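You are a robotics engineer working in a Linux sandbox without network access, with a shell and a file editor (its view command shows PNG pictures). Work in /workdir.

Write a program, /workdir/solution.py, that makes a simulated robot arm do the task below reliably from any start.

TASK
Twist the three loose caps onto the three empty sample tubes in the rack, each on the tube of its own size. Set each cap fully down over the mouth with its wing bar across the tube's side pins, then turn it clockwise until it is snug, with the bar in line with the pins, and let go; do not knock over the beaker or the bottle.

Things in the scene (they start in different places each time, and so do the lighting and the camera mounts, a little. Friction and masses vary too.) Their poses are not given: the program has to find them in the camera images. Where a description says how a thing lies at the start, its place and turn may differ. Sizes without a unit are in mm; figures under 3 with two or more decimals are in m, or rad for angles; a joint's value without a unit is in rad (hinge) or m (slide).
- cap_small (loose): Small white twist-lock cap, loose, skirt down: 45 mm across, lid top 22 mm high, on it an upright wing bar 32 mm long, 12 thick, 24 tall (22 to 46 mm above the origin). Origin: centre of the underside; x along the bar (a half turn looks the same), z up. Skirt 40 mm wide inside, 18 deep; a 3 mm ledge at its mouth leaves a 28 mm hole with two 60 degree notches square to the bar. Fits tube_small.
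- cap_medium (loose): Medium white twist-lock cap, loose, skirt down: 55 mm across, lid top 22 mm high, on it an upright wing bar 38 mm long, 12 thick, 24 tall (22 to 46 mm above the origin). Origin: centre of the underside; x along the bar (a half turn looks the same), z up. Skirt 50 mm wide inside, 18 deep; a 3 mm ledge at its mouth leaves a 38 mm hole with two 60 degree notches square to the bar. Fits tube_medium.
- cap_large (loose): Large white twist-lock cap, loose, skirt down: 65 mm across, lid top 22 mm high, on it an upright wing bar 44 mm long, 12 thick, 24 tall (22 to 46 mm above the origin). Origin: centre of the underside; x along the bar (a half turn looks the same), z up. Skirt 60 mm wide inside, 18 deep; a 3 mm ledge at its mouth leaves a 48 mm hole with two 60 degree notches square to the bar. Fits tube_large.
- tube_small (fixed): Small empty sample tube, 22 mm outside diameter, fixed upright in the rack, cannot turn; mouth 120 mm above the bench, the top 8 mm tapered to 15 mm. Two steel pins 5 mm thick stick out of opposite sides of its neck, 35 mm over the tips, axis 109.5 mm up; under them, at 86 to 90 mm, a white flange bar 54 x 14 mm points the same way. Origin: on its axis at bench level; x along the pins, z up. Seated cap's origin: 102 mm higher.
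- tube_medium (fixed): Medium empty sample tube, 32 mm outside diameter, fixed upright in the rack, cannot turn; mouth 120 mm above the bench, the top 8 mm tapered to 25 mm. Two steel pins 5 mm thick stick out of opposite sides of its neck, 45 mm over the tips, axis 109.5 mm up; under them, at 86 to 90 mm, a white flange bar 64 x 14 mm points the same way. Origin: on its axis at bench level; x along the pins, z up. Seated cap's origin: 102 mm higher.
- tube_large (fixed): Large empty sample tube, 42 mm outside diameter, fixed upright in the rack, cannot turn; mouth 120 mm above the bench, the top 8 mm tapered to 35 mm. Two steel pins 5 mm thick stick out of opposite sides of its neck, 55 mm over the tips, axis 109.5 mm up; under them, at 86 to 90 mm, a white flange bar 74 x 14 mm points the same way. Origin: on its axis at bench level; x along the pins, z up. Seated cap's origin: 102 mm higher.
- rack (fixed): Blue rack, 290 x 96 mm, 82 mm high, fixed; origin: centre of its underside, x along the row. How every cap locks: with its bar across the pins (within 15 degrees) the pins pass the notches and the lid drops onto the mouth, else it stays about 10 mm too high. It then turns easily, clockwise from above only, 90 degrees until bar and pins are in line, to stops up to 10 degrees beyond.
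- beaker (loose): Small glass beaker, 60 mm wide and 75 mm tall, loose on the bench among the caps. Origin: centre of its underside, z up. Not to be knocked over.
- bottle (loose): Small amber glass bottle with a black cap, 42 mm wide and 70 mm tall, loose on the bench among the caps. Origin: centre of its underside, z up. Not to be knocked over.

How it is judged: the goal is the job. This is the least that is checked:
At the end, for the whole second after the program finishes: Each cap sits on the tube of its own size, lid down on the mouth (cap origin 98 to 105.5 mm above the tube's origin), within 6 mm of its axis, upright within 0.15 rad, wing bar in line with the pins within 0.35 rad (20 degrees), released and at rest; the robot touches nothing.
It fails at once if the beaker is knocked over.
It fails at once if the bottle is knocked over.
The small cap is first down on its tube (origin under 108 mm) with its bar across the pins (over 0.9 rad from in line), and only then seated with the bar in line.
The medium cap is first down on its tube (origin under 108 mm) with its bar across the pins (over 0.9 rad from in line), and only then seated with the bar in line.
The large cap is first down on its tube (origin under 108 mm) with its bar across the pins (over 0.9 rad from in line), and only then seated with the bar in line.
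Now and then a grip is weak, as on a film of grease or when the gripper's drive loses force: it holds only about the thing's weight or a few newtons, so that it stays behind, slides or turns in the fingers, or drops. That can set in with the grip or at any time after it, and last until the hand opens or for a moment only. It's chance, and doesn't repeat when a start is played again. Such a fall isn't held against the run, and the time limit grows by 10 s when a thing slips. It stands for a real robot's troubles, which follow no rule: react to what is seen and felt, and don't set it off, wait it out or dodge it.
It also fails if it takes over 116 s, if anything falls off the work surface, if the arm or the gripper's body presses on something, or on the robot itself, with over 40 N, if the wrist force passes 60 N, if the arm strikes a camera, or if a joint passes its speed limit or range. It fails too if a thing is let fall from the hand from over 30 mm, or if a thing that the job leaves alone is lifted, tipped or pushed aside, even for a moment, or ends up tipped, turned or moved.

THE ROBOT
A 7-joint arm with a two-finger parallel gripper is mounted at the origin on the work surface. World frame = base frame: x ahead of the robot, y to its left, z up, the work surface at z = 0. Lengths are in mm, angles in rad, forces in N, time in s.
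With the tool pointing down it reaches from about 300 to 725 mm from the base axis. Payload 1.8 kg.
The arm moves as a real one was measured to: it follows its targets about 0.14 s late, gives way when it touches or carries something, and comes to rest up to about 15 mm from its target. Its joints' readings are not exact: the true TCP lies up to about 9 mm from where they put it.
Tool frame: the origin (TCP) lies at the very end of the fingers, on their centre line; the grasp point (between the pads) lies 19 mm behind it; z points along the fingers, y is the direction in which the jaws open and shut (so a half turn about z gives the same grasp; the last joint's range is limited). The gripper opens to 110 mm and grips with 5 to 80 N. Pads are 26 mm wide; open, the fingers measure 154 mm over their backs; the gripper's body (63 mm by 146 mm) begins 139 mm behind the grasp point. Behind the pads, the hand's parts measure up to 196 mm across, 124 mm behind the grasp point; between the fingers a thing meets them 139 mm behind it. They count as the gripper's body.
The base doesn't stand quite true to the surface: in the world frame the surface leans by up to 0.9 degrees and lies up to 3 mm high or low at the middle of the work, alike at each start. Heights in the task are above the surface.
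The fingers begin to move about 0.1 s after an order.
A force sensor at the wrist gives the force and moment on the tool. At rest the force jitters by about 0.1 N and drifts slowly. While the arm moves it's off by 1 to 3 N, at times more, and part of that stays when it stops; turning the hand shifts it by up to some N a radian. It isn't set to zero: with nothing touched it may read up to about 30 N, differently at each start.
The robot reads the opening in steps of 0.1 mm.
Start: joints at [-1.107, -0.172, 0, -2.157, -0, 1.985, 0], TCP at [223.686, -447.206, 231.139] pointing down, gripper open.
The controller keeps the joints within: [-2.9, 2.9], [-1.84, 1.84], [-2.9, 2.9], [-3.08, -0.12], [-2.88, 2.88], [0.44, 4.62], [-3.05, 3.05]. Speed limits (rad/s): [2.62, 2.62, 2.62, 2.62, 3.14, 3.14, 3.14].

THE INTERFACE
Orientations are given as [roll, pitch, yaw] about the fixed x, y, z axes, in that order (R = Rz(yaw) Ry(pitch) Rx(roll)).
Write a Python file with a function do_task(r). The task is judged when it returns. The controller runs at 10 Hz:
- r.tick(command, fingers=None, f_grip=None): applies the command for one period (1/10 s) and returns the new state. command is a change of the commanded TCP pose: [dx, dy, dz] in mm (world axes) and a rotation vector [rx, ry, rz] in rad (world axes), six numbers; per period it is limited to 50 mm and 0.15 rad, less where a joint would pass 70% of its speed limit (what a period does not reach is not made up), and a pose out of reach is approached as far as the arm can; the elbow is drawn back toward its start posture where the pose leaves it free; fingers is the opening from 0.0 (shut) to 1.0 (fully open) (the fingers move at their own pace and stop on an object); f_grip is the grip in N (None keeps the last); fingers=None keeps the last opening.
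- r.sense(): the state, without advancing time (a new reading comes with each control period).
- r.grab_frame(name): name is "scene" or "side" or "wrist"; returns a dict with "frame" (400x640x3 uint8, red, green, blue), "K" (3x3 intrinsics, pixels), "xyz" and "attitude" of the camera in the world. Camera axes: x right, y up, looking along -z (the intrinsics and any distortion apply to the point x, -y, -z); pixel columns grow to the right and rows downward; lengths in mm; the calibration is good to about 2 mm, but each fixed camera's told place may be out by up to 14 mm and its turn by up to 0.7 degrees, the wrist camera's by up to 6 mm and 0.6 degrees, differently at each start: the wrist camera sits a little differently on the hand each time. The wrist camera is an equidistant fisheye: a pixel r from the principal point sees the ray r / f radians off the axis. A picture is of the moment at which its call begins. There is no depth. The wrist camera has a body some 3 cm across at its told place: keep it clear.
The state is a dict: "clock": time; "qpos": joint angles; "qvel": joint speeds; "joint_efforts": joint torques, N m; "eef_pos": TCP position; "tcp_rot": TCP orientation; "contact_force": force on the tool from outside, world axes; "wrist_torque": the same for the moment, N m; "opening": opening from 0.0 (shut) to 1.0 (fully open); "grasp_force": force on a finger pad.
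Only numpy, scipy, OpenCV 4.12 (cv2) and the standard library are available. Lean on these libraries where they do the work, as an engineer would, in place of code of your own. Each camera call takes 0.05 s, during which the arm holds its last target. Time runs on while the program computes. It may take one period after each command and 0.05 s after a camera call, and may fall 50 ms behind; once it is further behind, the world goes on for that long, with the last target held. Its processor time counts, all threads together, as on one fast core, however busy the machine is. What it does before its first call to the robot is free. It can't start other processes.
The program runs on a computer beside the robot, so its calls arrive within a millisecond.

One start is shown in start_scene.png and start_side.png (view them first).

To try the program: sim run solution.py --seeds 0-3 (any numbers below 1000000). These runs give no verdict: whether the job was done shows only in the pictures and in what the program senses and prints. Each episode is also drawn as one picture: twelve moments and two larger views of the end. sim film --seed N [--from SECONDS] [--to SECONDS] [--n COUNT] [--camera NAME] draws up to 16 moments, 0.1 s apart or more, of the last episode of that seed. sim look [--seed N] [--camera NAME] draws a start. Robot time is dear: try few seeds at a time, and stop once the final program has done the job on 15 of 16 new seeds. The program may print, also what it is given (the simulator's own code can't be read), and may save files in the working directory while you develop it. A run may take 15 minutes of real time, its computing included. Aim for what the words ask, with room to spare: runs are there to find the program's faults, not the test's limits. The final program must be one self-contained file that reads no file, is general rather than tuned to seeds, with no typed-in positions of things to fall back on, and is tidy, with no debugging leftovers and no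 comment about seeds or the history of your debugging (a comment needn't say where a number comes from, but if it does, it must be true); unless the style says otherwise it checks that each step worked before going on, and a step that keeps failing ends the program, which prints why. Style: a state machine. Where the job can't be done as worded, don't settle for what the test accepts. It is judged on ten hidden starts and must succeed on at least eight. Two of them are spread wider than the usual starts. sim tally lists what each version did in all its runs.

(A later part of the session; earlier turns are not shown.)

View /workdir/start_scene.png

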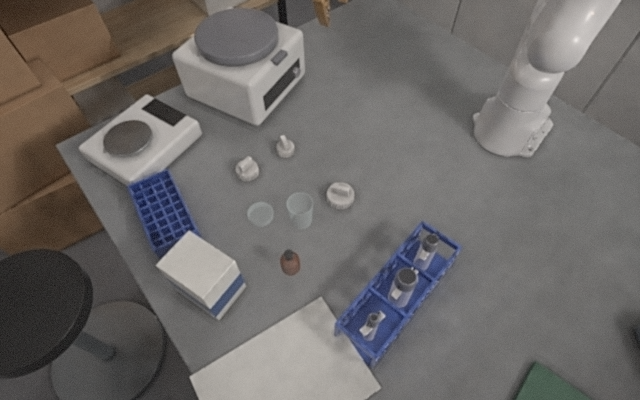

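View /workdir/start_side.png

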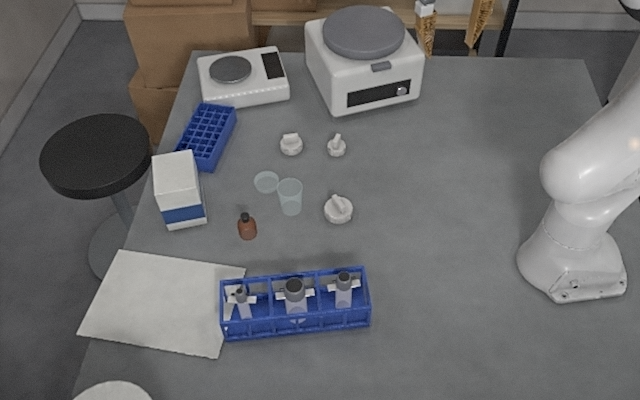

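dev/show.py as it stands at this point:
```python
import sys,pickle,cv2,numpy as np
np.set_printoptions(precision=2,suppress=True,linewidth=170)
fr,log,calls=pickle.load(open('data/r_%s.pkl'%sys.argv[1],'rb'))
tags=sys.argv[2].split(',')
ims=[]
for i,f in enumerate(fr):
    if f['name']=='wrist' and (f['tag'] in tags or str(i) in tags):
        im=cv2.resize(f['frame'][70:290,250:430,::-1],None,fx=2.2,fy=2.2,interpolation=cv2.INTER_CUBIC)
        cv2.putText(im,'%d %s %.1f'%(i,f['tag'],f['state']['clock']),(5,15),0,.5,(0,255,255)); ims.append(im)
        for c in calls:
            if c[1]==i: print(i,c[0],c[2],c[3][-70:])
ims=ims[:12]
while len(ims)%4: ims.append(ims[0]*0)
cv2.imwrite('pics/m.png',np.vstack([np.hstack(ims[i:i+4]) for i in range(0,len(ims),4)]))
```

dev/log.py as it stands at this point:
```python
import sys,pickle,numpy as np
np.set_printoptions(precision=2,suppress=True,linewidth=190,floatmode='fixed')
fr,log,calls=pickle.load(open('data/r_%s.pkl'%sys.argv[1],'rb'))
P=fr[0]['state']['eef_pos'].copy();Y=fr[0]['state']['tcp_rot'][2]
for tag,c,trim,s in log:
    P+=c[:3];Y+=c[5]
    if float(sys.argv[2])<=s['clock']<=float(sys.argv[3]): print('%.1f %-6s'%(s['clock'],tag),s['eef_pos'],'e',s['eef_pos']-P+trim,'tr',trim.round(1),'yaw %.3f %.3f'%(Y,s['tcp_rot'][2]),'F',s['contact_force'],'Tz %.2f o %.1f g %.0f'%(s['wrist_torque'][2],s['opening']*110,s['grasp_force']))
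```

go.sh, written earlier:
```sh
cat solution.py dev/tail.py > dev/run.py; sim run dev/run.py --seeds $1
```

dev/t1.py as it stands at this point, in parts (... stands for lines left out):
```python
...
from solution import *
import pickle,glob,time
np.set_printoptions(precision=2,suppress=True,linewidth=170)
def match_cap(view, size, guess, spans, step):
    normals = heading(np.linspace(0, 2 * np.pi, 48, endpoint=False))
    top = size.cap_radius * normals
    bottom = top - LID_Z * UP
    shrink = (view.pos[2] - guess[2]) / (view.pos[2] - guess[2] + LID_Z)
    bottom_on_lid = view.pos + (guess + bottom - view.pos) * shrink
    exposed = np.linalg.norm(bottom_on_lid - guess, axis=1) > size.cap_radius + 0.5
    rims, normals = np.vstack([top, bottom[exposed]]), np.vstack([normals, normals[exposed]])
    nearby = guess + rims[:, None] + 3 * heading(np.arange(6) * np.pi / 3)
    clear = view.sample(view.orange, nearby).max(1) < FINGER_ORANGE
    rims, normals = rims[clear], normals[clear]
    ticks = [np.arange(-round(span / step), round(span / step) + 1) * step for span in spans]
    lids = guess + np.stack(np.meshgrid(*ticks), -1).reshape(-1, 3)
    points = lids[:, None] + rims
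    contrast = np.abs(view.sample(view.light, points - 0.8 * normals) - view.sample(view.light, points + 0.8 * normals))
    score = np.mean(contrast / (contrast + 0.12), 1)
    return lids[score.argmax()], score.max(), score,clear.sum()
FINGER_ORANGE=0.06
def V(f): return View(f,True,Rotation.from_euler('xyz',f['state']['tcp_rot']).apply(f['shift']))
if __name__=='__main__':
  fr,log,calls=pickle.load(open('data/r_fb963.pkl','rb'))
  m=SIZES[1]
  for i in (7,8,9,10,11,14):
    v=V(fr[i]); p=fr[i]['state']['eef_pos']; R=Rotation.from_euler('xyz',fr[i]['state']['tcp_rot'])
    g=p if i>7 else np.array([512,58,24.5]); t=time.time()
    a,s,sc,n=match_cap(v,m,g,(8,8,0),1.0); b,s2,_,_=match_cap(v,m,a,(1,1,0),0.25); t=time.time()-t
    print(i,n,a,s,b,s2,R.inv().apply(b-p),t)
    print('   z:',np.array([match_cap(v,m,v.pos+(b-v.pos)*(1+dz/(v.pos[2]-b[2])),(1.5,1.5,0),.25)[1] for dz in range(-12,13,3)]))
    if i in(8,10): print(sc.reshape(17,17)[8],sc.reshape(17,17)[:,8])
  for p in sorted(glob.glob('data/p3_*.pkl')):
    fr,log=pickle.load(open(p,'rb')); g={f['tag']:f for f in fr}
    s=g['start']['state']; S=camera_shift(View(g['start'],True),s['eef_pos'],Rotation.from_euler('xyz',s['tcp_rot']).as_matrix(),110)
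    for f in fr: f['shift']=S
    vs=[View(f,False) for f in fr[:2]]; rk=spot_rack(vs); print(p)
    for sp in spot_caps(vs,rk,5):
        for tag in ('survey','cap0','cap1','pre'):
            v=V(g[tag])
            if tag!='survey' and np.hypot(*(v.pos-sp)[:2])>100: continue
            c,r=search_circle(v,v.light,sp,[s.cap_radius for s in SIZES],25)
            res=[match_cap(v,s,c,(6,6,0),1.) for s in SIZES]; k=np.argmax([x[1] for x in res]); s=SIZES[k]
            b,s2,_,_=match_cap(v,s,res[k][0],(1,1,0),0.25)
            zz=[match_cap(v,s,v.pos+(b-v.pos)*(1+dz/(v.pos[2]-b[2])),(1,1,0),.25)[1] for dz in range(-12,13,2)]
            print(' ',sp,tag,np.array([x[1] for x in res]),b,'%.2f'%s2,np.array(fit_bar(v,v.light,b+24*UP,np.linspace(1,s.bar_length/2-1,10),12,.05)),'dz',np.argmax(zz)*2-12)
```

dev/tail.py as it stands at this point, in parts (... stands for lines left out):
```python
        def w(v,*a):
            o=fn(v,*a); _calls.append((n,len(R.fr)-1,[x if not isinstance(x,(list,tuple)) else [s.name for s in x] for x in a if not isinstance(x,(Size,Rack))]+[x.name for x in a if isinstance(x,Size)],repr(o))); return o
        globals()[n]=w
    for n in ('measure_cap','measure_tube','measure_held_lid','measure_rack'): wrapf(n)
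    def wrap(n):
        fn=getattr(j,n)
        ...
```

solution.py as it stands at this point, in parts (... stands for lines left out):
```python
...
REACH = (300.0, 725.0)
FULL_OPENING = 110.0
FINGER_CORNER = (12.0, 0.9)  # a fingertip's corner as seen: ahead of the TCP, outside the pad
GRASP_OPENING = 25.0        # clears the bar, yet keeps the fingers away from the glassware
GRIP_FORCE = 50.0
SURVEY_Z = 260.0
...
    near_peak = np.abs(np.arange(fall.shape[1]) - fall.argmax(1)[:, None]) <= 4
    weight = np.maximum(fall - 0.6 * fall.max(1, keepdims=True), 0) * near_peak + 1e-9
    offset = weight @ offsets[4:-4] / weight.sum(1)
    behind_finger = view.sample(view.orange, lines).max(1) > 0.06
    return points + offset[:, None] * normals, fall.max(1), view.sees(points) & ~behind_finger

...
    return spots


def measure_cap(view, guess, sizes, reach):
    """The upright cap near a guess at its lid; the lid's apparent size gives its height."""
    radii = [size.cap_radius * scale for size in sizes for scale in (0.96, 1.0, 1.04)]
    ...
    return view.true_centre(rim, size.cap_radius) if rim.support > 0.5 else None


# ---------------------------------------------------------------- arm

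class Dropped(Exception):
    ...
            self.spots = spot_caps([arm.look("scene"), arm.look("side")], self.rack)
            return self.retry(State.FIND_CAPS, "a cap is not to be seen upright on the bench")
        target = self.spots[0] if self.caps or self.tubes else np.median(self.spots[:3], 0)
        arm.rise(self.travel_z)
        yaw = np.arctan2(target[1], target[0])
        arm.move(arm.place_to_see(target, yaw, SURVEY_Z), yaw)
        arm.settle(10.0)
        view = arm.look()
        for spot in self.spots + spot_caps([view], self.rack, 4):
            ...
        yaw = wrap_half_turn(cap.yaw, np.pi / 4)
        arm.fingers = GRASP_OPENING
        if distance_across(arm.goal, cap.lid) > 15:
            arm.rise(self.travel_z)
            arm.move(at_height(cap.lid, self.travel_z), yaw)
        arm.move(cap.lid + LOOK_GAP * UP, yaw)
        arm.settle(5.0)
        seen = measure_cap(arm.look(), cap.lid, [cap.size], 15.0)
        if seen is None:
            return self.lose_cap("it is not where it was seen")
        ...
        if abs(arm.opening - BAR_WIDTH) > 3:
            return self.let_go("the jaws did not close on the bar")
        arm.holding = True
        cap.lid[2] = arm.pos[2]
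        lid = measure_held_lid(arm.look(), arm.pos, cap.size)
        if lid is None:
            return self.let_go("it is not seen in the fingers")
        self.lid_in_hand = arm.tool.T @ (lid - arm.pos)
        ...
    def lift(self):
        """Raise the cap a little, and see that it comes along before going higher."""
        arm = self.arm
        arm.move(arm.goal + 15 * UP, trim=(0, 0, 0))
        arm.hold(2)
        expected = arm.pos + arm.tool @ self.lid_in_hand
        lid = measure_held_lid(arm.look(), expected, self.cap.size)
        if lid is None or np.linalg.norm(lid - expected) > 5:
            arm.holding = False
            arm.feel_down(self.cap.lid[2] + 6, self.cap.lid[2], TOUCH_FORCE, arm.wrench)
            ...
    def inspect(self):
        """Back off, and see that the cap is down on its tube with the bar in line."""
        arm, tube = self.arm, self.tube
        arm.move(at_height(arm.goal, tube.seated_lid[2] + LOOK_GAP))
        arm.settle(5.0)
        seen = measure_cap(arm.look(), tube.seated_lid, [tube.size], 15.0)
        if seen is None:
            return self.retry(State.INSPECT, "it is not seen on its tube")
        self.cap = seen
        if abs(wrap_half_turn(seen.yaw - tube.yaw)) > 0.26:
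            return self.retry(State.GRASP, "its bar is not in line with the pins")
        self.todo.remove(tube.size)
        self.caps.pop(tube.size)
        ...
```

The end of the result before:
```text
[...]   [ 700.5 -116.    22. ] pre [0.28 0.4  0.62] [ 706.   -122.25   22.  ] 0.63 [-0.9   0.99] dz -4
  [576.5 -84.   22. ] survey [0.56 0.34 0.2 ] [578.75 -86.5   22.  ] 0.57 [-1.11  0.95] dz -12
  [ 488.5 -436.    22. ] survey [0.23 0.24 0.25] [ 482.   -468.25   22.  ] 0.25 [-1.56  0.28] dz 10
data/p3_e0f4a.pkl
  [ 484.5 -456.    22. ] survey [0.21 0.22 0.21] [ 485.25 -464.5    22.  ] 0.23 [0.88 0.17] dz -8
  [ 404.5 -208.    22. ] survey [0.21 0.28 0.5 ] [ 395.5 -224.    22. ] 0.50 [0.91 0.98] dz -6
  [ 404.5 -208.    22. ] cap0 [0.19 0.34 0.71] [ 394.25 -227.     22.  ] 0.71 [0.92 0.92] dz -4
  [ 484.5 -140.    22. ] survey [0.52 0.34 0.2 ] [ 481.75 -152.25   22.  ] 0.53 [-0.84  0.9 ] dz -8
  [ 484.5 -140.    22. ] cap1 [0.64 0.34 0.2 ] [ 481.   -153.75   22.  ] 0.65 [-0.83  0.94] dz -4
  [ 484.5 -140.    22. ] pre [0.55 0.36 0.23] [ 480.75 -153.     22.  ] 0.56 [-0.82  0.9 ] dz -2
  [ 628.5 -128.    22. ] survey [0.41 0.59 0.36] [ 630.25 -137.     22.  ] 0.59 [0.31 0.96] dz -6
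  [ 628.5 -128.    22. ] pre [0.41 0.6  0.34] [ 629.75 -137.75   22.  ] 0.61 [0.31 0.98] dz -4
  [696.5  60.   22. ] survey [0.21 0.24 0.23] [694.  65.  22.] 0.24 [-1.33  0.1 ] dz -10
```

```bash
cd /workdir; python3 - <<'E'
s=open('solution.py').read()
a=s.index("def measure_cap("); b=s.index("# ---------------------------------------------------------------- arm")
s=s[:a]+'''def match_cap(view, size, guess, spans, step):
    """Best place of a lid within +-spans of a guess, and its score, by the lid's rim and the skirt's."""
    normals = heading(np.linspace(0, 2 * np.pi, 48, endpoint=False))
    lid_rim = size.cap_radius * normals
    skirt_rim = lid_rim - LID_Z * UP
    drop = view.pos[2] - guess[2]
    skirt_at_lid = view.pos + (guess + skirt_rim - view.pos) * drop / (drop + LID_Z)
    exposed = np.linalg.norm(skirt_at_lid - guess, axis=1) > size.cap_radius + 0.5
    rims, normals = np.vstack([lid_rim, skirt_rim[exposed]]), np.vstack([normals, normals[exposed]])
    nearby = guess + rims[:, None] + 3 * heading(np.arange(6) * np.pi / 3)
    in_sight = view.sample(view.orange, nearby).max(1) < FINGER_ORANGE
    if in_sight.sum() < 12:
        return guess, 0.0
    rims, normals = rims[in_sight], normals[in_sight]
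    ticks = [np.arange(-round(span / step), round(span / step) + 1) * step for span in spans]
    lids = guess + np.stack(np.meshgrid(*ticks), -1).reshape(-1, 3)
    inside, outside = (view.sample(view.light, lids[:, None] + rims + gap * normals) for gap in (-0.8, 0.8))
    contrast = np.abs(inside - outside)
    score = np.mean(contrast / (contrast + 0.12), 1)
    return lids[score.argmax()], score.max()


def fit_cap_bar(view, size, lid):
    """The cap with this lid, if a wing bar stands on it."""
    stations = np.linspace(1, size.bar_length / 2 - 1, 10)
    yaw, score = fit_bar(view, view.light, lid + (BAR_Z - LID_Z) * UP, stations, BAR_WIDTH, 0.05)
    return Cap(size, lid, yaw) if score > 0.6 else None


def measure_cap(view, guess, sizes, reach):
    """The upright cap near a guess at its lid, whose height is known."""
    rough, _ = search_circle(view, view.light, guess, [size.cap_radius for size in sizes], reach)
    matches = {size: match_cap(view, size, rough, (7, 7, 0), 1.0) for size in sizes}
    size = max(sizes, key=lambda size: matches[size][1])
    lid, score = match_cap(view, size, matches[size][0], (1, 1, 0), 0.25)
    return fit_cap_bar(view, size, lid) if score > 0.38 else None


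def measure_cap_on_tube(view, tube):
    """The cap on a tube, seen from straight above; its apparent size gives its height."""
    radius = tube.size.cap_radius
    rim = fit_circle(view, view.light, tube.seated_lid, [radius, 1.04 * radius], 12.0)
    return fit_cap_bar(view, tube.size, view.true_centre(rim, radius)) if rim.support > 0.55 else None


def measure_held_lid(view, guess, size):
    """Centre of the lid of the cap between the fingers."""
    lid, score = match_cap(view, size, guess, (3, 3, 0), 0.25)
    return lid if score > 0.3 else None


'''+s[b:]
s=s.replace("view.sample(view.orange, lines).max(1) > 0.06","view.sample(view.orange, lines).max(1) > FINGER_ORANGE")
s=s.replace("GRASP_OPENING = 25.0","FINGER_ORANGE = 0.06        # the fingers are more orange than this\nGRASP_OPENING = 25.0")
s=s.replace('''        seen = measure_cap(arm.look(), cap.lid, [cap.size], 15.0)''','''        lid_z = self.tube.seated_lid[2] if self.on_tube else self.rack.top[2] - RACK_Z + LID_Z
        seen = measure_cap(arm.look(), at_height(cap.lid, lid_z), [cap.size], 15.0)''')
s=s.replace('''        cap.lid[2] = arm.pos[2]
        lid = measure_held_lid(arm.look(), arm.pos, cap.size)''','''        cap.lid[2] = arm.pos[2]
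        along_bar = arm.tool[:, 0]
        lid = measure_held_lid(arm.look(), arm.pos + along_bar * (along_bar @ (cap.lid - arm.pos)), cap.size)''')
s=s.replace('''        arm.move(arm.goal + 15 * UP, trim=(0, 0, 0))
        arm.hold(2)
''','''        arm.move(arm.goal + 24 * UP, trim=(0, 0, 0))
        arm.hold(2)
''').replace("np.linalg.norm(lid - expected) > 5","np.linalg.norm(lid - expected) > 1.6")
s=s.replace('''        arm.move(at_height(arm.goal, tube.seated_lid[2] + LOOK_GAP))
        arm.settle(5.0)
        seen = measure_cap(arm.look(), tube.seated_lid, [tube.size], 15.0)''','''        arm.rise(self.travel_z)
        arm.move(arm.place_to_see(tube.mouth, arm.goal_yaw, self.travel_z))
        arm.settle(10.0)
        seen = measure_cap_on_tube(arm.look(), tube)''').replace('return self.retry(State.GRASP, "its bar is not','return self.retry(State.AIM, "its bar is not')
open('solution.py','w').write(s)
E
sed -i "s/'measure_cap','measure_tube'/'measure_cap','measure_cap_on_tube','measure_tube'/; s/(Size,Rack)/(Size,Rack,Tube)/" dev/tail.py
bash dev/go.sh 1
```

```text
seed 1: ran (76.3 s)
  peaks (forces smoothed over 0.04 s; joint_speed as a share of its limit): {'wrist_N': 10.5, 'joint_speed': 0.58}
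  printed:
    All three caps are locked on their tubes.
    key fb963
      0.1 locate [2.31 3.96 1.02]
      2.9 find_caps [('l', [578.0, -176.0, 22.0]), ('m', [510.0, 58.0, 22.0]), ('s', [416.0, -207.0, 22.0])]
      9.5 find_tubes (([558.16, 184.19,  83.94]), [('l', [559.1, 178.2, 121.9], 11), ('m', [646.6, 208.2, 121.9], 15), ('s', [462.6, 160.8, 121.9], 9)])
     12.8 aim ('medium', ([510.25,  59.75,  23.94]), 5)
     15.6 grasp (([511.35,  60.17,  24.53]), ([-0.87, -0.22, -0.  ]), 'open 9.7')
     17.5 lift 
     20.3 carry (([646.71, 208.22, 121.94]), ([-1.96,  0.01, -0.01]), 15)
     25.4 insert ('tcp-seat', ([-0.32,  2.05,  3.24]))
     28.9 twist past line 7.6
     31.1 inspect lid=([646.39, 209.77, 130.57]), yaw=np.float64(0.19550900519037095))
     34.5 aim ('large', ([ 578.25, -176.75,   23.94]), -73)
     38.5 grasp (([ 581.6 , -177.24,   24.92]), ([ 1.39, -0.  , -0.  ]), 'open 9.7')
     40.4 lift 
     43.0 carry (([559.03, 178.28, 121.94]), ([ 1.09,  0.2 , -0.01]), 11)
     48.3 insert ('tcp-seat', ([ 0.54, -1.24,  2.48]))
     51.7 twist past line 7.9
     53.8 inspect lid=([560.25, 180.33, 129.57]), yaw=np.float64(0.08222580220731007))
     57.2 aim ('small', ([ 415.25, -208.25,   23.94]), 38)
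     60.1 grasp (([ 416.68, -209.06,   22.85]), ([-0.58,  0.35,  0.  ]), 'open 9.7')
     62.0 lift 
     64.5 carry (([462.66, 160.84, 121.94]), ([-0.8 ,  0.07,  0.  ]), 9)
     69.7 insert ('tcp-seat', ([0.13, 1.5 , 1.25]))
     72.8 twist past line 5.0
     75.0 inspect lid=([462.07, 162.43, 131.03]), yaw=np.float64(0.15682367201291886))
seed 1 drawn, picture: /workdir/pics/film_21_1.png
1 run
```

View /workdir/pics/film_21_1.png

```bash
cd /workdir; python3 dev/show.py fb963 aim,grasp,inspect,carry; python3 dev/log.py fb963 20.3 30
```

View /workdir/pics/m.png

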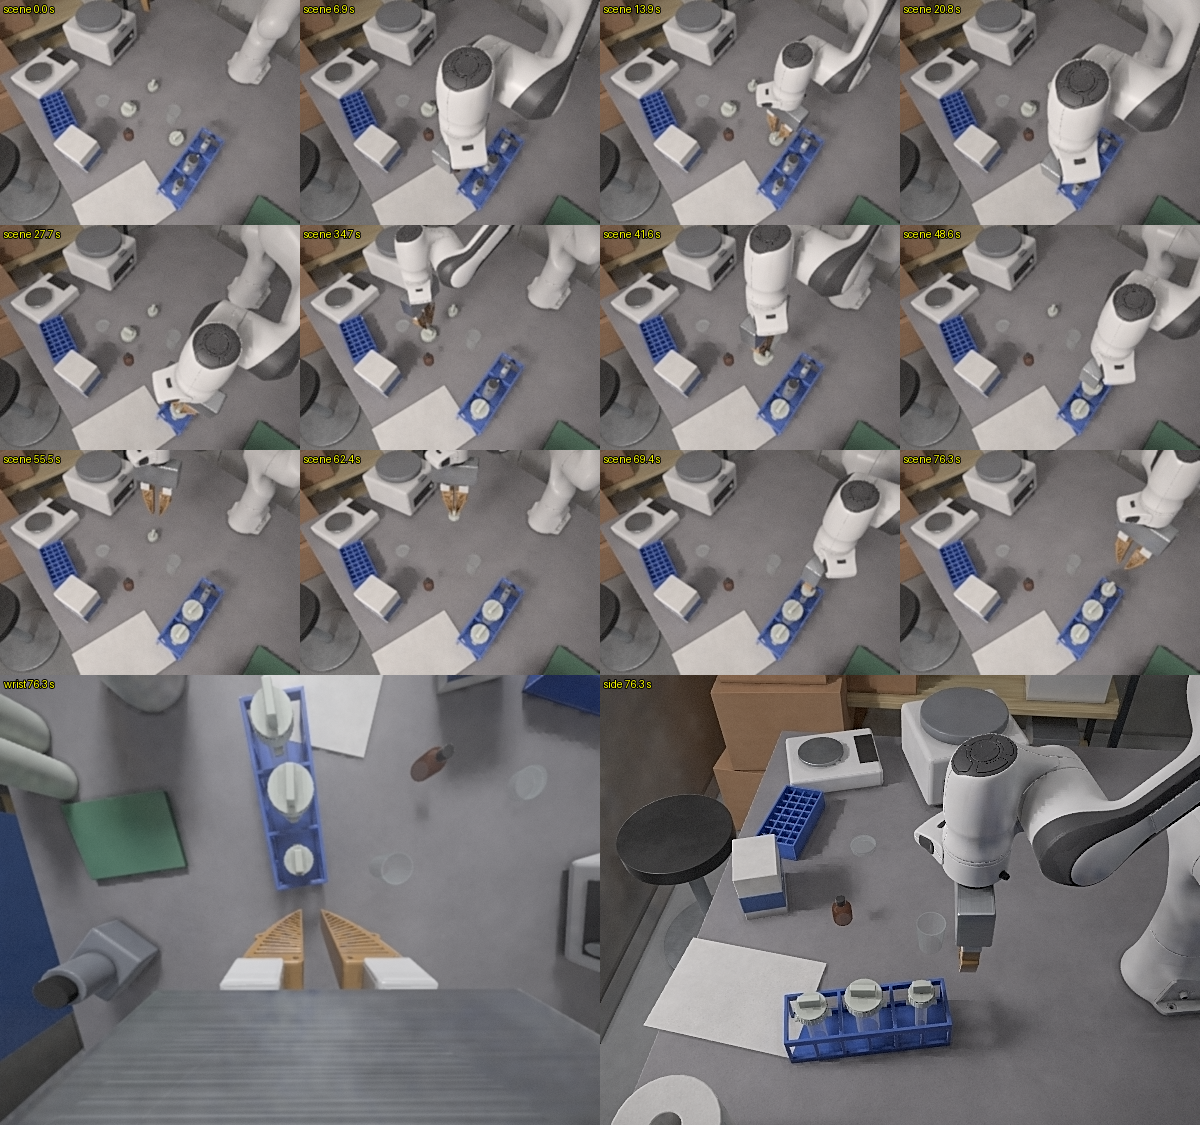

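```text
7 measure_cap [array([510.  ,  58.25,  23.94]), ['medium'], 15.0] d=array([510.25,  59.75,  23.94]), yaw=np.float64(0.0856291000774944))
8 measure_held_lid [array([510.22,  60.06,  24.53]), 'medium'] array([510.47,  60.31,  24.53])
10 measure_tube [array([646.62, 208.21, 121.94]), ['medium'], 12.0] h=array([646.71, 208.22, 121.94]), yaw=np.float64(0.2680284112633135))
10 measure_held_lid [array([681.63, 138.56, 187.25]), 'medium'] array([682.13, 137.56, 187.25])
11 measure_cap_on_tube [] =array([646.39, 209.77, 130.57]), yaw=np.float64(0.19550900519037095))
12 measure_cap [array([ 578.25, -176.5 ,   23.94]), ['large'], 15.0] ray([ 578.25, -176.75,   23.94]), yaw=np.float64(-1.2806263508715894))
13 measure_held_lid [array([ 581.23, -175.91,   24.92]), 'large'] array([ 581.23, -175.91,   24.92])
15 measure_tube [array([559.05, 178.22, 121.94]), ['large'], 12.0] =array([559.03, 178.28, 121.94]), yaw=np.float64(0.18452731527213642))
15 measure_held_lid [array([586.92, 110.15, 186.33]), 'large'] array([587.17, 109.9 , 186.33])
16 measure_cap_on_tube [] =array([560.25, 180.33, 129.57]), yaw=np.float64(0.08222580220731007))
17 measure_cap [array([ 416.  , -207.  ,   23.94]), ['small'], 15.0] rray([ 415.25, -208.25,   23.94]), yaw=np.float64(0.6673006442256797))
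18 measure_held_lid [array([ 416.19, -209.45,   22.86]), 'small'] array([ 416.44, -209.7 ,   22.86])
20 measure_tube [array([462.63, 160.77, 121.94]), ['small'], 12.0] =array([462.66, 160.84, 121.94]), yaw=np.float64(0.14927765251260938))
20 measure_held_lid [array([488.08,  90.94, 187.08]), 'small'] array([487.83,  90.69, 187.08])
21 measure_cap_on_tube [] =array([462.07, 162.43, 131.03]), yaw=np.float64(0.15682367201291886))
20.3 carry  [681.64 139.45 187.26] e [ 1.96 -1.85  0.32] tr [ 3.50 -3.20  5.00] yaw 1.834 1.819 F [-0.25 -3.06 -2.84] Tz -0.00 o 9.7 g 51
20.4 insert [681.66 139.35 187.25] e [ 3.42 -4.91  0.31] tr [ 3.10 -2.80  4.90] yaw 1.834 1.819 F [ 0.28 -3.05 -3.02] Tz -0.00 o 9.7 g 51
20.6 insert [681.31 141.05 187.25] e [  6.87 -11.01   0.31] tr [ 2.70 -2.40  4.80] yaw 1.834 1.821 F [ 0.06 -3.98 -2.39] Tz -0.00 o 9.7 g 51
20.6 insert [680.19 146.37 187.25] e [ 11.11 -16.70   0.31] tr [ 2.10 -2.00  4.80] yaw 1.835 1.829 F [-0.14 -4.08 -2.94] Tz -0.01 o 9.7 g 51
20.8 insert [677.99 156.10 187.22] e [ 15.06 -19.60   0.28] tr [ 2.10 -2.00  4.80] yaw 1.836 1.841 F [ 0.04 -3.88 -3.14] Tz -0.00 o 9.7 g 51
20.9 insert [674.33 169.20 186.61] e [ 17.56 -19.13  -0.33] tr [ 2.10 -2.00  4.80] yaw 1.837 1.846 F [-0.24 -4.18 -2.41] Tz 0.00 o 9.7 g 51
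20.9 insert [669.29 183.58 185.29] e [ 17.88 -15.77  -1.65] tr [ 2.10 -2.00  4.80] yaw 1.838 1.850 F [-0.13 -3.98 -3.38] Tz 0.00 o 9.7 g 51
21.1 insert [663.56 196.75 184.13] e [ 15.95 -10.40  -2.81] tr [ 2.10 -2.00  4.80] yaw 1.839 1.852 F [ 0.05 -2.63 -2.69] Tz 0.00 o 9.7 g 51
21.1 insert [658.46 206.69 183.76] e [12.29 -3.42 -3.18] tr [ 2.10 -2.00  4.80] yaw 1.839 1.854 F [-0.23 -2.03 -3.75] Tz -0.00 o 9.7 g 51
21.2 insert [655.01 211.96 183.97] e [ 8.84  1.86 -0.53] tr [ 0.20 -2.80  5.50] yaw 1.839 1.855 F [-0.47 -2.52 -2.96] Tz 0.01 o 9.7 g 51
21.4 insert [653.18 212.58 183.46] e [7.00 2.48 5.07] tr [-1.60 -3.50  6.10] yaw 1.839 1.856 F [-0.37 -2.71 -2.08] Tz -0.00 o 9.7 g 51
21.4 insert [652.31 210.99 180.55] e [ 6.13  0.89 10.11] tr [-3.10 -4.10  6.60] yaw 1.839 1.854 F [ 0.10 -3.51 -1.49] Tz 0.00 o 9.7 g 51
21.6 insert [651.39 209.24 174.55] e [ 5.21 -0.86 12.05] tr [-4.50 -4.30  6.80] yaw 1.839 1.853 F [-0.67 -2.70 -1.74] Tz 0.01 o 9.7 g 51
21.6 insert [650.07 208.04 166.47] e [ 3.90 -2.06 10.08] tr [-5.60 -4.10  6.80] yaw 1.839 1.852 F [ 0.45 -2.77 -2.21] Tz -0.00 o 9.7 g 51
21.8 insert [648.18 207.32 158.69] e [ 2.01 -2.78  4.74] tr [-6.50 -3.60  6.80] yaw 1.839 1.852 F [-0.03 -3.82 -2.77] Tz 0.00 o 9.7 g 51
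21.9 insert [646.42 207.03 153.44] e [ 0.24 -3.07 -0.51] tr [-6.90 -3.00  6.90] yaw 1.839 1.852 F [ 0.10 -3.63 -2.39] Tz -0.00 o 9.7 g 51
21.9 insert [645.48 207.18 151.44] e [-0.69 -2.92 -2.51] tr [-7.00 -2.30  7.30] yaw 1.839 1.853 F [-0.01 -3.13 -3.07] Tz 0.00 o 9.7 g 51
22.1 insert [645.37 207.69 151.82] e [-0.81 -2.42 -2.13] tr [-6.80 -1.70  7.90] yaw 1.839 1.854 F [ 0.21 -3.54 -2.67] Tz 0.00 o 9.7 g 51
22.1 insert [645.55 208.26 153.11] e [-0.63 -1.84 -0.84] tr [-6.70 -1.20  8.30] yaw 1.839 1.855 F [ 0.04 -2.95 -2.69] Tz -0.00 o 9.7 g 51
22.2 insert [645.74 208.70 154.32] e [-0.44 -1.40  0.38] tr [-6.50 -0.80  8.50] yaw 1.839 1.856 F [ 0.48 -2.99 -2.32] Tz -0.00 o 9.7 g 51
22.4 insert [645.85 208.93 154.99] e [-0.33 -1.17  1.04] tr [-6.40 -0.40  8.50] yaw 1.839 1.856 F [-0.08 -3.31 -2.16] Tz 0.00 o 9.7 g 51
22.4 insert [645.85 208.99 155.08] e [-0.32 -1.11  1.13] tr [-6.40 -0.20  8.20] yaw 1.839 1.856 F [ 0.01 -3.15 -2.73] Tz 0.00 o 9.7 g 51
22.6 insert [645.86 208.96 155.06] e [-0.32 -1.14  1.11] tr [-6.30  0.10  8.00] yaw 1.839 1.856 F [-0.10 -3.12 -2.57] Tz 0.00 o 9.7 g 51
22.6 insert [645.86 208.93 155.03] e [-0.31 -1.18  1.08] tr [-6.20  0.30  7.70] yaw 1.839 1.857 F [-0.24 -3.25 -2.53] Tz 0.00 o 9.7 g 51
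22.8 insert [645.86 208.92 155.02] e [-0.32 -1.18  1.07] tr [-6.10  0.60  7.50] yaw 1.839 1.857 F [-0.01 -3.11 -2.42] Tz -0.00 o 9.7 g 51
22.9 insert [645.84 208.96 155.00] e [-0.33 -1.14  1.05] tr [-6.10  0.80  7.30] yaw 1.839 1.857 F [ 0.14 -3.19 -2.58] Tz 0.00 o 9.7 g 51
22.9 insert [645.82 209.03 154.97] e [-0.36 -1.07  1.03] tr [-6.00  1.10  7.00] yaw 1.839 1.857 F [ 0.14 -2.86 -2.19] Tz 0.01 o 9.7 g 51
23.1 insert [645.78 209.11 154.96] e [-0.39 -0.99  1.02] tr [-5.90  1.30  6.80] yaw 1.839 1.857 F [-0.08 -2.82 -2.67] Tz -0.01 o 9.7 g 51
23.1 insert [645.76 209.16 154.94] e [-0.42 -0.94  1.00] tr [-5.80  1.50  6.60] yaw 1.839 1.857 F [-0.33 -3.06 -2.33] Tz 0.00 o 9.7 g 51
23.2 insert [645.74 209.22 154.93] e [-0.44 -0.88  0.98] tr [-5.70  1.70  6.40] yaw 1.839 1.857 F [-0.11 -3.15 -2.28] Tz 0.01 o 9.7 g 51
23.4 insert [645.73 209.25 154.92] e [-0.45 -0.85  0.97] tr [-5.70  1.90  6.10] yaw 1.839 1.858 F [-0.16 -3.07 -2.31] Tz -0.01 o 9.7 g 51
23.4 insert [645.60 209.22 154.68] e [-0.58 -0.88  6.06] tr [-5.60  2.10  5.90] yaw 1.839 1.858 F [-0.09 -2.75 -1.93] Tz -0.00 o 9.7 g 51
23.6 insert [645.35 209.18 152.93] e [-0.83 -0.92  7.87] tr [-5.40  2.30  5.90] yaw 1.839 1.858 F [-0.00 -2.99 -2.00] Tz -0.00 o 9.7 g 51
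23.6 insert [644.69 209.01 149.97] e [-1.49 -1.09  7.28] tr [-5.20  2.50  5.90] yaw 1.839 1.858 F [-0.88 -3.13 -2.40] Tz -0.00 o 9.7 g 51
23.8 insert [643.82 208.83 147.08] e [-2.35 -1.28  6.40] tr [-4.90  2.80  5.90] yaw 1.839 1.858 F [-0.18 -3.31 -2.61] Tz 0.00 o 9.7 g 51
23.9 insert [643.22 208.72 145.00] e [-2.95 -1.38  6.31] tr [-4.40  3.00  5.90] yaw 1.839 1.858 F [ 0.02 -3.40 -2.47] Tz -0.00 o 9.7 g 51
23.9 insert [642.97 208.71 143.59] e [-3.21 -1.39  6.90] tr [-3.70  3.30  5.90] yaw 1.839 1.858 F [ 0.00 -2.51 -2.38] Tz -0.01 o 9.7 g 51
24.1 insert [643.09 208.85 142.33] e [-3.09 -1.26  7.64] tr [-3.00  3.60  5.90] yaw 1.839 1.858 F [-0.18 -2.86 -2.35] Tz 0.01 o 9.7 g 51
24.1 insert [643.52 209.07 140.79] e [-2.65 -1.03  8.10] tr [-2.40  3.90  5.90] yaw 1.839 1.858 F [-0.28 -3.03 -2.08] Tz -0.01 o 9.7 g 51
24.2 insert [644.10 209.31 138.85] e [-2.07 -0.79  8.16] tr [-1.80  4.10  5.90] yaw 1.839 1.858 F [ 0.28 -3.23 -1.72] Tz 0.00 o 9.7 g 51
24.4 insert [644.64 209.54 136.66] e [-1.54 -0.56  7.98] tr [-1.30  4.30  5.90] yaw 1.839 1.857 F [-0.07 -3.93 -2.11] Tz 0.00 o 9.7 g 51
24.4 insert [645.07 209.71 134.37] e [-1.11 -0.39  7.68] tr [-1.00  4.40  5.90] yaw 1.839 1.857 F [ 0.00 -3.23 -2.02] Tz 0.01 o 9.7 g 51
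24.6 insert [645.52 209.89 132.19] e [-0.65 -0.21  7.50] tr [-1.00  4.40  5.90] yaw 1.839 1.857 F [ 0.14 -3.14 -2.75] Tz 0.01 o 9.7 g 51
24.6 insert [645.93 210.07 130.17] e [-0.24 -0.04  7.48] tr [-1.00  4.40  5.90] yaw 1.839 1.857 F [-0.09 -2.45 -2.85] Tz -0.01 o 9.7 g 51
24.8 insert [646.32 210.23 129.28] e [0.15 0.13 8.59] tr [-1.00  4.40  5.90] yaw 1.839 1.857 F [-0.82 -3.06  1.05] Tz -0.01 o 9.7 g 51
24.9 insert [646.38 210.25 129.25] e [ 0.20  0.15 10.56] tr [-1.00  4.40  5.90] yaw 1.839 1.857 F [-0.68 -3.49  1.02] Tz -0.01 o 9.7 g 51
24.9 insert [646.37 210.25 129.20] e [ 0.19  0.15 12.51] tr [-1.00  4.40  5.90] yaw 1.839 1.857 F [-1.41 -3.43  2.07] Tz -0.01 o 9.7 g 51
25.1 insert [646.36 210.26 129.16] e [ 0.18  0.16 14.47] tr [-1.00  4.40  5.90] yaw 1.839 1.857 F [-1.88 -3.62  3.34] Tz -0.01 o 9.7 g 51
25.1 insert [646.36 210.26 129.11] e [ 0.18  0.16 16.42] tr [-1.00  4.40  5.90] yaw 1.839 1.857 F [-2.25 -3.82  4.84] Tz -0.01 o 9.7 g 51
25.2 insert [646.35 210.26 129.07] e [ 0.18  0.16 18.39] tr [-1.00  4.40  5.90] yaw 1.839 1.856 F [-2.46 -3.84  6.08] Tz -0.01 o 9.7 g 51
25.4 insert [646.34 210.26 129.03] e [ 0.16  0.16 20.34] tr [-1.00  4.40  5.90] yaw 1.839 1.856 F [-3.06 -4.25  7.31] Tz -0.02 o 9.7 g 51
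25.4 insert [646.39 210.27 129.18] e [0.21 0.17 0.15] tr [-1.00  4.40  5.90] yaw 1.839 1.856 F [-1.05 -3.47  2.56] Tz -0.01 o 9.7 g 51
25.6 twist  [646.42 210.28 129.28] e [0.24 0.18 0.26] tr [-1.00  4.40  5.90] yaw 1.839 1.856 F [-0.37 -3.19 -0.98] Tz -0.00 o 9.7 g 51
25.6 twist  [646.42 210.29 129.29] e [0.24 0.18 0.26] tr [-1.00  4.40  5.90] yaw 1.839 1.856 F [-0.28 -3.04 -0.49] Tz -0.00 o 9.7 g 51
25.8 twist  [646.41 210.41 129.31] e [0.04 0.26 0.28] tr [-1.00  4.40  5.90] yaw 1.739 1.840 F [ 0.08 -2.69 -1.46] Tz 0.01 o 9.7 g 51
25.9 twist  [646.42 210.73 129.29] e [-0.14  0.56  0.27] tr [-1.00  4.40  5.90] yaw 1.639 1.776 F [ 1.00 -2.45 -0.63] Tz 0.00 o 9.7 g 51
25.9 twist  [646.38 211.04 129.28] e [-0.38  0.85  0.26] tr [-1.00  4.40  5.90] yaw 1.539 1.690 F [ 0.52 -2.40 -0.38] Tz -0.01 o 9.7 g 51
26.1 twist  [646.29 211.32 129.30] e [-0.66  1.15  0.27] tr [-1.00  4.40  5.90] yaw 1.439 1.595 F [ 1.45 -2.92 -1.02] Tz -0.01 o 9.7 g 51
26.1 twist  [646.31 211.29 129.35] e [-0.83  1.14  0.32] tr [-1.00  4.40  5.90] yaw 1.339 1.498 F [ 0.41 -3.61 -3.07] Tz -0.02 o 9.7 g 51
26.2 twist  [646.47 210.93 129.45] e [-0.86  0.83  0.42] tr [-1.00  4.40  5.90] yaw 1.239 1.398 F [ 1.42 -3.63 -2.94] Tz -0.03 o 9.7 g 51
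26.4 twist  [646.64 210.56 129.58] e [-0.88  0.54  0.55] tr [-1.00  4.40  5.90] yaw 1.139 1.299 F [ 0.62 -3.90 -3.11] Tz -0.03 o 9.7 g 51
26.4 twist  [646.79 210.27 129.73] e [-0.90  0.34  0.70] tr [-1.00  4.40  5.90] yaw 1.039 1.199 F [-0.10 -2.76 -3.11] Tz -0.03 o 9.7 g 51
26.6 twist  [646.92 210.12 129.91] e [-0.94  0.28  0.88] tr [-1.00  4.40  5.90] yaw 0.939 1.099 F [-0.27 -3.51 -3.03] Tz -0.05 o 9.7 g 51
26.6 twist  [647.04 210.01 130.11] e [-0.97  0.30  1.08] tr [-1.00  4.40  5.90] yaw 0.839 0.999 F [ 0.35 -3.15 -2.09] Tz -0.04 o 9.7 g 51
26.8 twist  [647.16 209.94 130.33] e [-0.99  0.36  1.30] tr [-1.00  4.40  5.90] yaw 0.739 0.899 F [-0.18 -3.06 -2.45] Tz -0.06 o 9.7 g 51
26.9 twist  [647.30 209.83 130.56] e [-0.98  0.40  1.53] tr [-1.00  4.40  5.90] yaw 0.639 0.799 F [-0.54 -3.11 -2.30] Tz -0.05 o 9.7 g 51
26.9 twist  [647.46 209.69 130.80] e [-0.94  0.41  1.77] tr [-1.00  4.40  5.90] yaw 0.539 0.699 F [ 0.55 -2.27 -1.43] Tz -0.05 o 9.7 g 51
27.1 twist  [647.61 209.54 131.05] e [-0.87  0.43  2.02] tr [-1.00  4.40  5.90] yaw 0.449 0.600 F [ 0.34 -2.24 -2.00] Tz -0.06 o 9.7 g 51
27.1 twist  [647.78 209.25 131.21] e [-0.75  0.24  2.18] tr [-1.00  4.40  5.90] yaw 0.388 0.512 F [ 1.04 -4.03 -3.23] Tz -0.05 o 9.7 g 51
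27.2 twist  [647.86 209.02 131.20] e [-0.70  0.08  2.17] tr [-1.00  4.40  5.90] yaw 0.348 0.443 F [ 0.69 -3.22 -2.95] Tz -0.05 o 9.7 g 51
27.4 twist  [647.89 208.93 131.19] e [-0.69  0.04  2.16] tr [-1.00  4.40  5.90] yaw 0.322 0.394 F [ 0.62 -3.53 -3.06] Tz -0.05 o 9.7 g 51
27.4 twist  [647.90 208.91 131.19] e [-0.70  0.06  2.17] tr [-1.00  4.40  5.90] yaw 0.297 0.358 F [ 0.97 -2.97 -4.03] Tz -0.06 o 9.7 g 51
27.6 twist  [647.91 208.90 131.19] e [-0.71  0.10  2.16] tr [-1.00  4.40  5.90] yaw 0.272 0.328 F [ 1.19 -3.82 -3.23] Tz -0.05 o 9.7 g 51
27.6 twist  [647.90 208.91 131.19] e [-0.73  0.16  2.16] tr [-1.00  4.40  5.90] yaw 0.247 0.302 F [ 1.12 -3.69 -3.65] Tz -0.05 o 9.7 g 51
27.8 twist  [647.90 208.90 131.18] e [-0.74  0.20  2.15] tr [-1.00  4.40  5.90] yaw 0.222 0.276 F [ 0.57 -3.15 -3.14] Tz -0.05 o 9.7 g 51
27.9 twist  [647.90 208.91 131.19] e [-0.75  0.25  2.16] tr [-1.00  4.40  5.90] yaw 0.197 0.250 F [ 0.74 -3.16 -3.08] Tz -0.04 o 9.7 g 51
27.9 twist  [647.90 208.93 131.19] e [-0.76  0.32  2.16] tr [-1.00  4.40  5.90] yaw 0.172 0.225 F [ 0.27 -3.05 -3.30] Tz -0.04 o 9.7 g 51
28.1 twist  [647.76 209.33 131.17] e [-0.91  0.77  2.14] tr [-1.00  4.40  5.90] yaw 0.147 0.200 F [ 0.74 -2.45 -3.10] Tz -0.04 o 9.7 g 51
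28.1 twist  [647.64 209.69 131.16] e [-1.04  1.18  2.13] tr [-1.00  4.40  5.90] yaw 0.122 0.176 F [ 0.98 -2.45 -2.80] Tz 0.03 o 9.7 g 51
28.2 twist  [647.64 209.69 131.16] e [-1.04  1.23  2.13] tr [-1.00  4.40  5.90] yaw 0.097 0.154 F [ 0.59 -3.43 -2.77] Tz 0.24 o 9.7 g 51
28.4 twist  [647.63 209.71 131.15] e [-1.06  1.30  2.12] tr [-1.00  4.40  5.90] yaw 0.072 0.136 F [ 1.00 -3.54 -2.59] Tz 0.46 o 9.7 g 51
28.4 twist  [647.59 209.83 131.14] e [-1.10  1.42  2.11] tr [-1.00  4.40  5.90] yaw 0.136 0.128 F [ 0.98 -4.61 -2.22] Tz 0.49 o 9.8 g 51
28.6 twist  [647.56 209.93 131.14] e [-1.13  1.51  2.11] tr [-1.00  4.40  5.90] yaw 0.136 0.134 F [ 1.10 -5.40 -2.29] Tz 0.40 o 9.7 g 51
28.6 twist  [647.26 210.77 131.05] e [-1.43  2.35  2.03] tr [-1.00  4.40  5.90] yaw 0.136 0.135 F [ 0.66 -4.18 -1.82] Tz -0.05 o 22.4 g 0
28.8 twist  [646.73 212.25 130.91] e [-1.96  3.84  1.89] tr [-1.00  4.40  5.90] yaw 0.136 0.137 F [ 0.95 -3.46 -1.49] Tz -0.06 o 24.7 g 0
28.9 twist  [646.35 213.29 130.78] e [-2.34  4.88  1.75] tr [-1.00  4.40  5.90] yaw 0.136 0.138 F [ 1.16 -3.59 -1.82] Tz -0.06 o 24.9 g 0
28.9 inspect [646.19 213.76 130.69] e [-2.50  5.34 -1.55] tr [-1.00  4.40  5.90] yaw 0.136 0.138 F [ 1.04 -3.30 -1.99] Tz -0.06 o 24.9 g 0
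29.1 inspect [646.67 214.00 131.19] e [-2.02  5.59 -9.32] tr [-0.40  3.30  5.60] yaw 0.136 0.138 F [ 1.32 -3.32 -2.95] Tz -0.05 o 24.9 g 0
29.1 inspect [648.19 214.08 134.39] e [ -0.50   5.66 -17.44] tr [0.00 2.00 5.40] yaw 0.136 0.137 F [ 0.90 -3.39 -3.08] Tz -0.05 o 24.9 g 0
29.2 inspect [649.47 213.80 141.67] e [  0.78   5.38 -22.48] tr [0.00 2.00 5.40] yaw 0.136 0.136 F [ 0.36 -3.07 -3.52] Tz -0.05 o 24.9 g 0
29.4 inspect [650.34 213.81 152.93] e [  1.65   5.40 -22.53] tr [0.00 2.00 5.40] yaw 0.136 0.135 F [ 1.40 -3.49 -2.44] Tz -0.05 o 24.9 g 0
29.4 inspect [650.76 214.06 165.99] e [  2.07   5.64 -17.74] tr [0.00 2.00 5.40] yaw 0.136 0.136 F [ 1.43 -3.25 -1.73] Tz -0.06 o 24.9 g 0
29.6 inspect [650.89 214.39 177.72] e [ 2.20  5.98 -9.22] tr [0.00 2.00 5.40] yaw 0.136 0.137 F [ 1.22 -3.25 -1.59] Tz -0.06 o 24.9 g 0
29.6 inspect [650.88 214.52 185.11] e [ 5.31  7.16 -1.83] tr [-0.50  0.70  5.80] yaw 0.136 0.138 F [ 1.44 -3.43 -1.39] Tz -0.06 o 24.9 g 0
29.8 inspect [650.44 213.70 187.87] e [13.09  9.12  0.93] tr [-1.00 -0.60  5.90] yaw 0.136 0.138 F [ 1.22 -3.33 -1.35] Tz -0.06 o 24.9 g 0
29.9 inspect [647.65 211.23 187.76] e [21.91 10.58  0.81] tr [-1.70 -1.90  5.70] yaw 0.136 0.137 F [ 2.59 -3.09 -1.61] Tz -0.05 o 24.9 g 0
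29.9 inspect [640.03 206.87 186.21] e [27.60 10.72 -0.73] tr [-1.70 -1.90  5.70] yaw 0.136 0.136 F [ 2.62 -3.25 -2.67] Tz -0.05 o 24.9 g 0
```

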